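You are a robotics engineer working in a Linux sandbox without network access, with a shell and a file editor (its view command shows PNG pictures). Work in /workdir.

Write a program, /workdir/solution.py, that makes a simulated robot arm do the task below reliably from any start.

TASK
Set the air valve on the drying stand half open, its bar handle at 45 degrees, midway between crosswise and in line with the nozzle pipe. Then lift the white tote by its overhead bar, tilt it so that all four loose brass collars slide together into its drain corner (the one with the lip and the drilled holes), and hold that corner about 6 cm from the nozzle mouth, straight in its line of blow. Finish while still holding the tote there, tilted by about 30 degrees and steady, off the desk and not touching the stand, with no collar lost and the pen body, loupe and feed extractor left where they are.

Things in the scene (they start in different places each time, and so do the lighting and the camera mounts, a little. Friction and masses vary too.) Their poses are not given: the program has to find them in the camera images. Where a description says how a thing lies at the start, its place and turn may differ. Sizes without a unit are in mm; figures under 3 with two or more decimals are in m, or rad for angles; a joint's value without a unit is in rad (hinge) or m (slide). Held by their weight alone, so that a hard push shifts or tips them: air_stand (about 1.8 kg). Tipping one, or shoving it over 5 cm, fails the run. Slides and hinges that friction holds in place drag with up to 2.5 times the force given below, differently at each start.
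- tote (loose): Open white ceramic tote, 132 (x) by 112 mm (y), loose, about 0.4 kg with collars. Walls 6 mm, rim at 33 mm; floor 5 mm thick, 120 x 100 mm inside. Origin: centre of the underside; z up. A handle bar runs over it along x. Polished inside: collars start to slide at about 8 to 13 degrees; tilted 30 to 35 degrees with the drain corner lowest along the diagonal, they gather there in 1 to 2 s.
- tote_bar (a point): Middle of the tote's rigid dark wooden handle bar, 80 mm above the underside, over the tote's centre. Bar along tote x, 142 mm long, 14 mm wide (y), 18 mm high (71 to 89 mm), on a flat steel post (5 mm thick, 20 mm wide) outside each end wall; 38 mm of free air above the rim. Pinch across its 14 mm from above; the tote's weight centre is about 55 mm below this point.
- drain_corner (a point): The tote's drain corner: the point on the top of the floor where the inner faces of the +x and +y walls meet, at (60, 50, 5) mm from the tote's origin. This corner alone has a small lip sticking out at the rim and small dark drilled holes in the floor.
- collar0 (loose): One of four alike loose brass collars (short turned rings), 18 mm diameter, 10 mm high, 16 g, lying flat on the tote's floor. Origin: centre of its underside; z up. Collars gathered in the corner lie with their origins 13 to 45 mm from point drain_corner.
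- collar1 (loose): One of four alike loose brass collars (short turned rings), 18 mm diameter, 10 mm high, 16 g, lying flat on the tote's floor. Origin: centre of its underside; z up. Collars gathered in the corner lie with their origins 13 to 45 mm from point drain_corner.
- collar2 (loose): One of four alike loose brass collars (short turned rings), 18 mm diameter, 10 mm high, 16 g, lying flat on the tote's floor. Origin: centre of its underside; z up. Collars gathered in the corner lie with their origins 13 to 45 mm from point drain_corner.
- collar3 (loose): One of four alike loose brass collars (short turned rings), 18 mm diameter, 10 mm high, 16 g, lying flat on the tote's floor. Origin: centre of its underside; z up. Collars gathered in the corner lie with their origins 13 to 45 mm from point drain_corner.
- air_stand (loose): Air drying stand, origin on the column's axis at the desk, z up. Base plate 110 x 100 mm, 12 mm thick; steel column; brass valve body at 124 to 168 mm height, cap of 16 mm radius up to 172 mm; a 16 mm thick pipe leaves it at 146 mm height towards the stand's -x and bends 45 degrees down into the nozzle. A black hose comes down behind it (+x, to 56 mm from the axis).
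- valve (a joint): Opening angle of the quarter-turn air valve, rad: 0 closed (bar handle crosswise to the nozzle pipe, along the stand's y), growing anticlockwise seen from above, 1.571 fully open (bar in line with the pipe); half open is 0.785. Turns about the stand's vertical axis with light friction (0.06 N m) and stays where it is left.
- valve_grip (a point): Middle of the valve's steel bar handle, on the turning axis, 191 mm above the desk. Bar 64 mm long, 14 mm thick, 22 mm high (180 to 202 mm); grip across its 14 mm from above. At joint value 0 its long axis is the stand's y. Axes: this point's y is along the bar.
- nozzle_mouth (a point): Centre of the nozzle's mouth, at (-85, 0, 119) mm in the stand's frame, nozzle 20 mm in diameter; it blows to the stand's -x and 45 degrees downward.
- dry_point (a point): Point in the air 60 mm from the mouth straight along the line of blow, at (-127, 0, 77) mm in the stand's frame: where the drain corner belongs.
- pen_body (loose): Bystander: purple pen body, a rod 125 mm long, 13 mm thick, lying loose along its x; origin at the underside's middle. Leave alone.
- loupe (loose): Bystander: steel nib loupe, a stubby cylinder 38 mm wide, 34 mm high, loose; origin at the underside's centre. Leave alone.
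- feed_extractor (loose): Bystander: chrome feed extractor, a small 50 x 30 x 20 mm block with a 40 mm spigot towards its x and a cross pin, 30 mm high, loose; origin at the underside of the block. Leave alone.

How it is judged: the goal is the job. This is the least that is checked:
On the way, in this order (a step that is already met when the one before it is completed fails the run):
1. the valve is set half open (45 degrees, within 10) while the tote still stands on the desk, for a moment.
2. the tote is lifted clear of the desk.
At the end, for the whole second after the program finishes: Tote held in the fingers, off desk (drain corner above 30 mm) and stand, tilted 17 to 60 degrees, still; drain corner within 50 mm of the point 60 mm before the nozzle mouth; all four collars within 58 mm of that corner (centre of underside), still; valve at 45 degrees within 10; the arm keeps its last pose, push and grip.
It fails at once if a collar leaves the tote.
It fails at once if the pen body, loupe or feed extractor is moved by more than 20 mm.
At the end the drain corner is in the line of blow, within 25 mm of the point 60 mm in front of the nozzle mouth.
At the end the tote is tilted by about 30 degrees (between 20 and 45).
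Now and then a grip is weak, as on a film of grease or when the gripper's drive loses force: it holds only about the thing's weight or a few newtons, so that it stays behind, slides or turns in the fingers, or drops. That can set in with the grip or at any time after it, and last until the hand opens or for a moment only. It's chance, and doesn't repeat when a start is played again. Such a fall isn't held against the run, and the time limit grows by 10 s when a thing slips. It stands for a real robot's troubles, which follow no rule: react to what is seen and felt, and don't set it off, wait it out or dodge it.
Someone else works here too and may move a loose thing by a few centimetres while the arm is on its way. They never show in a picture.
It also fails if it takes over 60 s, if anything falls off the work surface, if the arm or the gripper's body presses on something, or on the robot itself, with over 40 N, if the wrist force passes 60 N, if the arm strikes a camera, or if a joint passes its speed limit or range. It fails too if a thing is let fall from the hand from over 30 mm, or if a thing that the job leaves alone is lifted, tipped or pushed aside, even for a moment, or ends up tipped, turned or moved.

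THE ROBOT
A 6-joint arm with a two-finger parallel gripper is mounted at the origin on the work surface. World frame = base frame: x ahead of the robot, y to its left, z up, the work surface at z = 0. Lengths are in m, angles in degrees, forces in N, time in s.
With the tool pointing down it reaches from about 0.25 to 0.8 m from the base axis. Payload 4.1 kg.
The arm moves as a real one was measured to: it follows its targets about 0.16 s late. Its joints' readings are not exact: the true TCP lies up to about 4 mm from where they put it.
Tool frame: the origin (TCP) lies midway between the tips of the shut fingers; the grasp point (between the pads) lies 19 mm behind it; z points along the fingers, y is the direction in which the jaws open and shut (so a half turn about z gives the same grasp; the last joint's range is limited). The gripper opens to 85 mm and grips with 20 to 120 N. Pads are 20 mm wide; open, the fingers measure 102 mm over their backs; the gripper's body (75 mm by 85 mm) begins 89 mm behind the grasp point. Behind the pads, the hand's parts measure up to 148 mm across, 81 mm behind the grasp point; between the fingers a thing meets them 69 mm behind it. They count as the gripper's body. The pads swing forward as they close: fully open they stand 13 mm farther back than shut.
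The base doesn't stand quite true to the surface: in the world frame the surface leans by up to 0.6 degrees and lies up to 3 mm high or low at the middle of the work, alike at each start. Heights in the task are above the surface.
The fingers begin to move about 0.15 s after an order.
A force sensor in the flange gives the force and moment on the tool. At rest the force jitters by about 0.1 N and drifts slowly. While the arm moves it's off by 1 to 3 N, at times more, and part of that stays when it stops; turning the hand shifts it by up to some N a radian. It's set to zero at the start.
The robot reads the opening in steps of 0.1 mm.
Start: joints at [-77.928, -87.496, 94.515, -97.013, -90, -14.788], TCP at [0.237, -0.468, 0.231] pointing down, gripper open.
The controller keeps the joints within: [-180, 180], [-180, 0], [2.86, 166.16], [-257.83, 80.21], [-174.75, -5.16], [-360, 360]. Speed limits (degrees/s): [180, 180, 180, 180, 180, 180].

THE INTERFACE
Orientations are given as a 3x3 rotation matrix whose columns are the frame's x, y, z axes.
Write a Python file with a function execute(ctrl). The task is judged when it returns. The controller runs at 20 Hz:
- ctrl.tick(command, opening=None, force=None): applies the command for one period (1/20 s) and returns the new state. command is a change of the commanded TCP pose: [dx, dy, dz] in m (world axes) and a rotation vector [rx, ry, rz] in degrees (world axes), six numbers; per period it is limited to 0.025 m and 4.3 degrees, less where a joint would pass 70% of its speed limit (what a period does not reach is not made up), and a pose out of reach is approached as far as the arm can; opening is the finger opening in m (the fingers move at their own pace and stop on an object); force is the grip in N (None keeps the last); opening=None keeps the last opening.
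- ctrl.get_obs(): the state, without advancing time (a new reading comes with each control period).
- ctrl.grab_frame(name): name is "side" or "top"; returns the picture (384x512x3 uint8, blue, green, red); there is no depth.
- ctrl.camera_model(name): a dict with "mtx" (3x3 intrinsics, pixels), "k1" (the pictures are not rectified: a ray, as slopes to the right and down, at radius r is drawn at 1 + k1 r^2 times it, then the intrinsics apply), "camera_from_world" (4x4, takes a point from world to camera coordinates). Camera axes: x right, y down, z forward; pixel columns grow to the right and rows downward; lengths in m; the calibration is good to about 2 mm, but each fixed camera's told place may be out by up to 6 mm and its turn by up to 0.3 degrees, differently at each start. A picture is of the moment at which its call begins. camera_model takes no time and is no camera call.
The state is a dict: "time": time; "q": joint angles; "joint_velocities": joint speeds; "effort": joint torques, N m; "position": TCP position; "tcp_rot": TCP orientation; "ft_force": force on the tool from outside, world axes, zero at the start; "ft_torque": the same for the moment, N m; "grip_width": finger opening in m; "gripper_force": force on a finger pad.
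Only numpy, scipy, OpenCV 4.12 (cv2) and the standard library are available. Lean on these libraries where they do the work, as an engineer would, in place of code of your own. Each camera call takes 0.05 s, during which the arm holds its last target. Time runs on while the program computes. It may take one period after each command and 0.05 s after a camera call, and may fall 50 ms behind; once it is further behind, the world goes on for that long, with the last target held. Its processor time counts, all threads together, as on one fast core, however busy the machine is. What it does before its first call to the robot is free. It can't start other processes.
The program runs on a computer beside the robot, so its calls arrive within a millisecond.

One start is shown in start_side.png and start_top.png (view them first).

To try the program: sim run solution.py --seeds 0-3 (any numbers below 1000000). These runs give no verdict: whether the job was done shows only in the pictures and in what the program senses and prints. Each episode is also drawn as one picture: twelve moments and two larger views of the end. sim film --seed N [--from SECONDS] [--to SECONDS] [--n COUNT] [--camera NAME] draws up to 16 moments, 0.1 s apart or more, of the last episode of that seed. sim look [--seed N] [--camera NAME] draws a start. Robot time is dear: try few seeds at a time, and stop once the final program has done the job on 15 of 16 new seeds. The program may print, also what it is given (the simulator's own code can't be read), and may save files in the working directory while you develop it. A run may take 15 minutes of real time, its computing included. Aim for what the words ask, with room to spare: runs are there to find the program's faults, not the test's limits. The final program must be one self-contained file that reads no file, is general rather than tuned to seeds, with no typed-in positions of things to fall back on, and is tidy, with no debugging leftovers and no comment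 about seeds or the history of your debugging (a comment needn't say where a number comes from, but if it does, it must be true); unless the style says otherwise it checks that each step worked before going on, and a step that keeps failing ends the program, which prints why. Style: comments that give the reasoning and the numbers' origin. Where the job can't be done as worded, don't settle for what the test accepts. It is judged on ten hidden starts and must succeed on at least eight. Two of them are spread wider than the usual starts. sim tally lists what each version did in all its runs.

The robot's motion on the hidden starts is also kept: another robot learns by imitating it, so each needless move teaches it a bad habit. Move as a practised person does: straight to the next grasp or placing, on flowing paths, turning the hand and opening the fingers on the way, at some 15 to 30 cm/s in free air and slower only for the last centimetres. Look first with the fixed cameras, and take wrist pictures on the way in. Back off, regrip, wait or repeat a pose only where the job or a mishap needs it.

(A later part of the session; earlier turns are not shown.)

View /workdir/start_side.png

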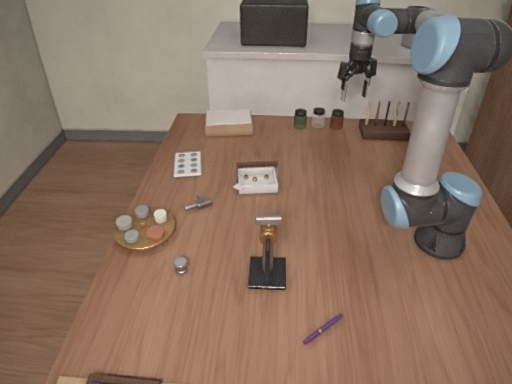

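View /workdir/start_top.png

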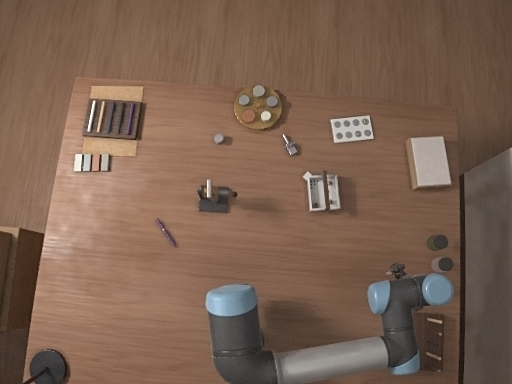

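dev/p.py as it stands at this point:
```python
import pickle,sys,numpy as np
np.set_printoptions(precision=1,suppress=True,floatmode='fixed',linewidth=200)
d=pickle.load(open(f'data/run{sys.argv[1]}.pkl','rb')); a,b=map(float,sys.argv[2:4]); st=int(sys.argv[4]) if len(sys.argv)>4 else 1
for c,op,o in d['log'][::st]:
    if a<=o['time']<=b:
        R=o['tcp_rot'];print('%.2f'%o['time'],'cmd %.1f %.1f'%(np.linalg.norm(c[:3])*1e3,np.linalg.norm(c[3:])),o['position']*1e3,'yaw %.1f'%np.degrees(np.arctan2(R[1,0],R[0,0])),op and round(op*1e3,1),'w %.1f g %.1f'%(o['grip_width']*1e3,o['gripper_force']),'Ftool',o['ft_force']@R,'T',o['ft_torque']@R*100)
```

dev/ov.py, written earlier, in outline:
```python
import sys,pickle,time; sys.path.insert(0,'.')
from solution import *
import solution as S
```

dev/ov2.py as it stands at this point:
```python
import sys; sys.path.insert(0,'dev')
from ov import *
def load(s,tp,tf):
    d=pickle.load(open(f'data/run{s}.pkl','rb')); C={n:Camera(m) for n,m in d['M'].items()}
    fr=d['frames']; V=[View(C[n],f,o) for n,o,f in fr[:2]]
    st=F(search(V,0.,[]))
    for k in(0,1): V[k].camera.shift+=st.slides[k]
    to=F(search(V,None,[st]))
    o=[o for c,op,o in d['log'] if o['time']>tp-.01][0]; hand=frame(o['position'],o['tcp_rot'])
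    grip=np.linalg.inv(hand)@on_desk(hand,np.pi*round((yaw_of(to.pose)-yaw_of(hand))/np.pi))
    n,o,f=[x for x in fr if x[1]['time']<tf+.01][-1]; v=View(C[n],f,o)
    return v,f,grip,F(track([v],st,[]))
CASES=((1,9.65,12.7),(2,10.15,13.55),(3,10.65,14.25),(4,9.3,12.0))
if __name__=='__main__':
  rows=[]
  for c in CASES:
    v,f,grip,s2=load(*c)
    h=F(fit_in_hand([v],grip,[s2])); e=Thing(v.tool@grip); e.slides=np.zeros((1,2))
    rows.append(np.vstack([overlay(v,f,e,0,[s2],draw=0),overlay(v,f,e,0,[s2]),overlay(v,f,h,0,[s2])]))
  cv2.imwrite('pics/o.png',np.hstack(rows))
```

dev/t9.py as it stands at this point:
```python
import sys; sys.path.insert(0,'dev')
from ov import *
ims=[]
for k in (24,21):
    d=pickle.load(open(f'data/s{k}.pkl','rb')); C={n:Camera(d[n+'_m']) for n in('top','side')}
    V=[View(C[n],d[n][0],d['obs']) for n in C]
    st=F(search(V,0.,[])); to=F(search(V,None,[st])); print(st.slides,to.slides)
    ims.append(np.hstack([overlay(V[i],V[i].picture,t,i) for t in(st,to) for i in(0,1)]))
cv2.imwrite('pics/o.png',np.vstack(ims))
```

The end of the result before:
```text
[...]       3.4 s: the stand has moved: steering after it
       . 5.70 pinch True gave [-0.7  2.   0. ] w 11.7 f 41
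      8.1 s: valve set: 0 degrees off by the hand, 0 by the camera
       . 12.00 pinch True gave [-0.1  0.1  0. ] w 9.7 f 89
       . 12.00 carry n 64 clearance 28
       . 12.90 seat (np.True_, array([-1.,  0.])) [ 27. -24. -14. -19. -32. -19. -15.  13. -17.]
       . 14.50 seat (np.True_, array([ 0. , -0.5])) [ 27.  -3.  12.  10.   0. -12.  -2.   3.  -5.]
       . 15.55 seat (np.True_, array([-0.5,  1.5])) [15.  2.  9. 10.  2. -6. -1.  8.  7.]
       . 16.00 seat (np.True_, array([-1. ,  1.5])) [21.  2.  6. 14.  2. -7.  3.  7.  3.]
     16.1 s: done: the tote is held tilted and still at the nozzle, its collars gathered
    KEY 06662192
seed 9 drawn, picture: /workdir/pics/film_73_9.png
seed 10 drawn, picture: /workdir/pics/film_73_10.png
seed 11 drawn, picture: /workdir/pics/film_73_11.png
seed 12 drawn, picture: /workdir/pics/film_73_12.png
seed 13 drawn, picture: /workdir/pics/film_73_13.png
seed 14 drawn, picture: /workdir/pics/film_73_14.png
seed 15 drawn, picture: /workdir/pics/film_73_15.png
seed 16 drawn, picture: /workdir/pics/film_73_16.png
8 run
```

```bash
cd /workdir; awk '/^seed 9:/,/KEY/' dev/last.log; python3 dev/p.py 9 3.3 5.2 2; echo; python3 dev/p.py 13 2.8 4.6
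cat > dev/fin.py <<'E'
import sys; sys.path.insert(0,'dev')
from ov import *
ims=[]
for s in range(int(sys.argv[1]),int(sys.argv[2])+1):
    d=pickle.load(open(f'data/run{s}.pkl','rb')); n,o,f=d['frames'][-1]; C=Camera(d['M'][n])
    c=C.project(apply(frame(o['position'],o['tcp_rot']),np.array([0,0,.04]))).astype(int)
    im=cv2.resize(f[c[1]-35:c[1]+65,c[0]-50:c[0]+50],None,fx=4.5,fy=4.5,interpolation=cv2.INTER_CUBIC)
    im=np.clip(im*(125/np.median(im)),0,255).astype(np.uint8); cv2.putText(im,str(s),(5,25),0,.8,(0,255,0),2); ims.append(im)
while len(ims)%4: ims.append(ims[0]*0)
cv2.imwrite('pics/o.png',np.vstack([np.hstack(ims[i:i+4]) for i in range(0,len(ims),4)]))
E
python3 dev/fin.py 5 16
```

View /workdir/pics/o.png

```text
seed 9: ran (14.6 s)
  peaks (forces smoothed over 0.04 s; joint_speed as a share of its limit): {'wrist_N': 11.2, 'joint_speed': 0.28}; upsets: ['air_stand was moved 22 mm at 3.6 s']
  printed:
       . 0.00 search [657. 160.  -1.] yaw 109.2 v 21 m 0.47 
       . 0.35 search [ 518. -222.   -0.] yaw 28.6  m 0.50 
       . 2.55 track [657. 160.  -0.] yaw 109.5 v 24 m 0.46 
       . 3.10 track [657. 160.  -0.] yaw 109.4 v 25 m 0.46 
       . 3.80 track [657. 160.  -0.] yaw 108.9 v 48 m 0.44 
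       . 5.15 track [638. 149.  -0.] yaw 109.3 v 20 m 0.48 
       . 5.15 pinch True gave [-0.  0.  0.] w 11.6 f 41
       . 5.85 track [640. 148.  -0.] yaw 111.8 v 21 m 0.50 
       . 7.20 track [640. 147.  -0.] yaw 112.0 v 43 m 0.47 
      7.2 s: valve set: 3 degrees off by the hand, 2 by the camera
       . 7.60 track [ 519. -221.   -0.] yaw 28.5  m 0.38 
       . 8.15 track [ 519. -222.   -0.] yaw 30.1  m 0.41 
       . 8.95 track [ 519. -222.   -0.] yaw 30.5  m 0.40 
       . 10.25 track [ 518. -220.   -0.] yaw 30.6  m 0.40 
       . 10.25 pinch True gave [ 0.2 -0.3  0. ] w 9.8 f 89
       . 10.25 carry n 43 clearance 28
       . 11.15 seat (np.True_, array([0., 1.])) [ 19. -33. -24. -18. -20. -29. -15. -10. -25.]
       . 11.30 track [640. 147.  -0.] yaw 111.8 v 44 m 0.48 
       . 11.70 seat (np.True_, array([0., 2.])) [ 23. -13.   9.  -5. -10. -15.  -6.  13.  -7.]
       . 11.85 track [640. 147.  -0.] yaw 111.6 v 44 m 0.48 
       . 12.75 seat (np.True_, array([-1. ,  2.5])) [21.  7. 19. 20.  6. -7.  9. 12.  4.]
       . 12.75 track [640. 147.  -0.] yaw 112.3 v 45 m 0.43 
       . 13.20 seat (np.True_, array([-1. ,  2.5])) [22.  1. 14. 19.  9. -4. 10. 11.  4.]
       . 13.20 track [640. 147.  -0.] yaw 112.3 v 45 m 0.44 
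     13.3 s: done: the tote is held tilted and still at the nozzle, its collars gathered
    KEY 01516477
3.35 cmd 7.0 0.0 [651.3 151.3 225.2] yaw 40.6 80.0 w 80.0 g 0.0 Ftool [ 0.1 -3.6 -2.0] T [-0.6 12.2  5.2]
3.45 cmd 4.2 0.0 [654.7 156.7 210.0] yaw 40.6 80.0 w 80.0 g 0.0 Ftool [-0.2 -4.6  1.2] T [-1.9  8.2  5.7]
3.55 cmd 2.6 0.0 [656.1 159.0 198.2] yaw 40.5 80.0 w 80.0 g 0.0 Ftool [-0.3 -3.2  1.3] T [-3.2  5.0  5.0]
3.70 cmd 1.5 0.0 [656.7 160.0 187.8] yaw 40.5 80.0 w 80.0 g 0.0 Ftool [-0.7 -3.2  0.6] T [-3.6  1.9  4.6]
3.80 cmd 0.0 0.0 [656.9 160.1 184.8] yaw 40.5 80.0 w 80.0 g 0.0 Ftool [ 0.1 -3.4  0.7] T [-3.8  2.4  5.5]
3.90 cmd 0.0 0.0 [656.9 160.2 183.5] yaw 40.5 34.0 w 80.0 g 0.0 Ftool [ 0.2 -3.4  0.4] T [-2.9  1.4  5.5]
4.00 cmd 0.0 0.0 [656.9 160.2 183.2] yaw 40.5 34.0 w 74.1 g 0.0 Ftool [ 0.5 -3.6  0.4] T [-4.9  1.9  5.6]
4.10 cmd 0.0 0.0 [656.9 160.2 183.0] yaw 40.5 34.0 w 59.2 g 0.0 Ftool [ 0.4 -3.6  0.3] T [-3.9  1.9  6.3]
4.20 cmd 0.0 0.0 [656.9 160.2 183.0] yaw 40.5 32.0 w 44.1 g 0.0 Ftool [ 0.4 -3.7  0.5] T [-4.3  1.5  5.5]
4.30 cmd 0.0 0.0 [657.0 160.2 183.0] yaw 40.5 28.0 w 34.1 g 0.0 Ftool [ 0.4 -3.8  0.1] T [-3.5  1.0  6.0]
4.40 cmd 0.0 0.0 [656.9 160.3 183.0] yaw 40.5 24.0 w 30.1 g 0.0 Ftool [ 0.5 -4.0  0.3] T [-4.1  1.6  5.5]
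4.50 cmd 0.0 0.0 [656.9 160.2 183.0] yaw 40.5 20.0 w 26.1 g 0.0 Ftool [ 0.2 -3.7  0.1] T [-4.1  1.1  6.3]
4.60 cmd 0.0 0.0 [656.9 160.2 183.0] yaw 40.5 16.0 w 22.0 g 0.0 Ftool [ 0.3 -3.8  0.3] T [-4.0  1.5  5.4]
4.70 cmd 0.0 0.0 [656.9 160.2 183.0] yaw 40.5 12.0 w 18.1 g 0.0 Ftool [ 0.4 -3.7  0.3] T [-4.1  0.7  5.7]
4.80 cmd 0.0 0.0 [656.9 160.2 183.0] yaw 40.5 8.0 w 14.1 g 1.7 Ftool [ 0.3 -4.7 -0.6] T [21.5 -4.5  9.0]
4.90 cmd 0.1 0.0 [656.9 160.3 183.2] yaw 40.5 0.0 w 11.6 g 40.6 Ftool [-0.1 -4.7 -2.0] T [ 26.2 -19.3  20.2]
5.05 cmd 0.0 0.0 [656.9 160.3 183.2] yaw 40.5 0.0 w 11.6 g 40.6 Ftool [-0.2 -4.8 -2.1] T [ 26.2 -20.4  20.9]
5.15 cmd 0.0 0.0 [656.9 160.3 183.2] yaw 40.5 0.0 w 11.6 g 40.6 Ftool [-0.3 -4.8 -2.2] T [ 26.3 -20.4  20.4]

2.80 cmd 13.0 0.5 [531.0  84.6 245.3] yaw 22.5 80.0 w 80.0 g 0.0 Ftool [ 1.2  2.1 -0.4] T [ 0.0  1.4 -9.9]
2.85 cmd 13.0 0.3 [537.2  96.4 245.6] yaw 23.4 80.0 w 80.0 g 0.0 Ftool [ 0.8  3.6 -0.0] T [-0.1  1.9 -9.7]
2.90 cmd 13.0 0.2 [543.3 108.0 245.9] yaw 24.1 80.0 w 80.0 g 0.0 Ftool [-0.2  2.0 -0.6] T [ -0.5   2.2 -10.4]
2.95 cmd 13.0 0.0 [549.4 119.6 246.1] yaw 24.6 80.0 w 80.0 g 0.0 Ftool [ 1.2  2.9 -0.6] T [ -0.7   0.8 -10.0]
3.00 cmd 13.0 0.0 [555.6 131.1 246.4] yaw 24.9 80.0 w 80.0 g 0.0 Ftool [-0.7  2.5 -0.5] T [ -0.6   1.6 -10.0]
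3.10 cmd 23.9 0.0 [566.6 152.3 246.7] yaw 25.3 80.0 w 80.0 g 0.0 Ftool [-0.6  2.5 -0.5] T [-0.2 -0.6 -9.0]
3.15 cmd 9.6 0.0 [571.8 162.0 246.8] yaw 25.4 80.0 w 80.0 g 0.0 Ftool [-1.9  1.9 -1.8] T [ -9.3  -9.1 -10.1]
3.20 cmd 9.0 0.0 [577.8 173.2 246.6] yaw 25.4 80.0 w 80.0 g 0.0 Ftool [ 1.7  3.3 -1.6] T [ 3.4  9.2 -9.6]
3.25 cmd 3.0 0.0 [583.3 183.4 245.1] yaw 25.4 80.0 w 80.0 g 0.0 Ftool [ 2.4  3.3 -2.4] T [ 9.0 16.3 -9.7]
3.30 cmd 1.4 0.0 [587.4 191.6 242.6] yaw 25.4 80.0 w 80.0 g 0.0 Ftool [ 0.8  3.1 -0.0] T [12.7 19.3 -9.9]
3.35 cmd 2.8 0.0 [589.9 197.0 240.0] yaw 25.5 80.0 w 80.0 g 0.0 Ftool [1.9 1.8 0.4] T [ 11.9  18.0 -10.2]
3.40 cmd 3.9 0.0 [591.0 199.6 238.1] yaw 25.5 80.0 w 80.0 g 0.0 Ftool [1.9 2.6 0.8] T [  9.9  14.6 -10.2]
3.45 cmd 3.0 0.0 [591.0 199.9 237.0] yaw 25.5 80.0 w 80.0 g 0.0 Ftool [1.6 2.9 0.1] T [ 6.2  9.7 -9.4]
3.50 cmd 4.3 0.0 [590.3 198.8 236.5] yaw 25.4 80.0 w 80.0 g 0.0 Ftool [ 0.7  2.2 -0.3] T [ 1.9  5.7 -9.3]
3.55 cmd 6.1 0.0 [589.4 197.1 235.7] yaw 25.4 80.0 w 80.0 g 0.0 Ftool [ 1.2  3.0 -1.0] T [-0.0  1.9 -9.2]
3.60 cmd 7.8 0.1 [588.4 195.3 233.6] yaw 25.4 80.0 w 80.0 g 0.0 Ftool [ 1.4  2.9 -0.9] T [ -1.6  -0.3 -10.7]
3.65 cmd 8.8 0.1 [587.5 193.5 229.8] yaw 25.4 80.0 w 80.0 g 0.0 Ftool [ 1.1  3.6 -0.9] T [-2.1 -1.6 -9.7]
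3.70 cmd 7.3 0.0 [586.7 192.1 224.2] yaw 25.3 80.0 w 80.0 g 0.0 Ftool [-0.4  2.8  0.7] T [-2.4 -0.9 -9.1]
3.75 cmd 5.7 0.0 [586.0 191.0 217.4] yaw 25.3 80.0 w 80.0 g 0.0 Ftool [ 0.3  1.3 -1.1] T [-2.3 -0.9 -9.2]
3.80 cmd 4.4 0.0 [585.4 190.1 210.5] yaw 25.2 80.0 w 80.0 g 0.0 Ftool [ 0.4  3.5 -0.3] T [ -2.2  -0.3 -10.2]
3.85 cmd 3.4 0.0 [585.1 189.6 204.3] yaw 25.2 80.0 w 80.0 g 0.0 Ftool [0.3 2.7 1.1] T [-2.2  0.3 -9.4]
3.90 cmd 2.7 0.0 [584.8 189.3 198.9] yaw 25.2 80.0 w 80.0 g 0.0 Ftool [0.9 3.4 0.1] T [-1.0  0.4 -8.3]
3.95 cmd 2.1 0.0 [584.7 189.1 194.5] yaw 25.2 80.0 w 80.0 g 0.0 Ftool [ 0.1  2.8 -0.5] T [-1.3  0.2 -8.7]
4.00 cmd 1.6 0.0 [584.6 189.0 190.8] yaw 25.2 80.0 w 80.0 g 0.0 Ftool [ 0.8  4.1 -0.1] T [-1.8  0.3 -9.8]
4.10 cmd 0.1 0.0 [584.5 188.8 185.8] yaw 25.1 80.0 w 80.0 g 0.0 Ftool [0.8 3.4 0.5] T [-1.2  0.8 -9.5]
4.15 cmd 0.0 0.0 [584.5 188.8 184.6] yaw 25.1 80.0 w 80.0 g 0.0 Ftool [1.1 3.2 0.4] T [ -1.1   1.9 -10.3]
4.20 cmd 0.0 0.0 [584.4 188.8 183.8] yaw 25.1 80.0 w 80.0 g 0.0 Ftool [0.7 2.8 0.3] T [-1.0  0.3 -9.4]
4.25 cmd 0.0 0.0 [584.5 188.8 183.5] yaw 25.1 34.0 w 80.0 g 0.0 Ftool [ 1.0  2.9 -0.4] T [-1.2  0.4 -9.8]
4.30 cmd 0.0 0.0 [584.5 188.8 183.2] yaw 25.1 34.0 w 80.0 g 0.0 Ftool [ 1.0  3.4 -0.5] T [-0.3  0.1 -9.8]
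4.35 cmd 0.0 0.0 [584.5 188.8 183.1] yaw 25.1 34.0 w 80.0 g 0.0 Ftool [ 1.0  3.4 -0.4] T [ -0.9   0.1 -10.1]
4.40 cmd 0.0 0.0 [584.5 188.8 183.1] yaw 25.1 34.0 w 74.1 g 0.0 Ftool [ 1.0  3.5 -0.2] T [-1.6  1.0 -9.4]
4.45 cmd 0.0 0.0 [584.5 188.8 183.0] yaw 25.1 34.0 w 66.6 g 0.0 Ftool [ 0.9  3.3 -0.4] T [ -1.5   0.7 -10.0]
4.50 cmd 0.0 0.0 [584.5 188.8 183.0] yaw 25.1 34.0 w 59.2 g 0.0 Ftool [ 0.9  3.5 -0.4] T [-1.1  0.7 -9.3]
4.55 cmd 0.0 0.0 [584.5 188.8 183.0] yaw 25.1 34.0 w 51.5 g 0.0 Ftool [ 1.0  3.4 -0.4] T [-0.3  0.7 -9.6]
4.60 cmd 0.0 0.0 [584.5 188.8 183.0] yaw 25.1 32.0 w 44.1 g 0.0 Ftool [ 1.1  3.2 -0.3] T [ -1.5   0.9 -10.0]
```

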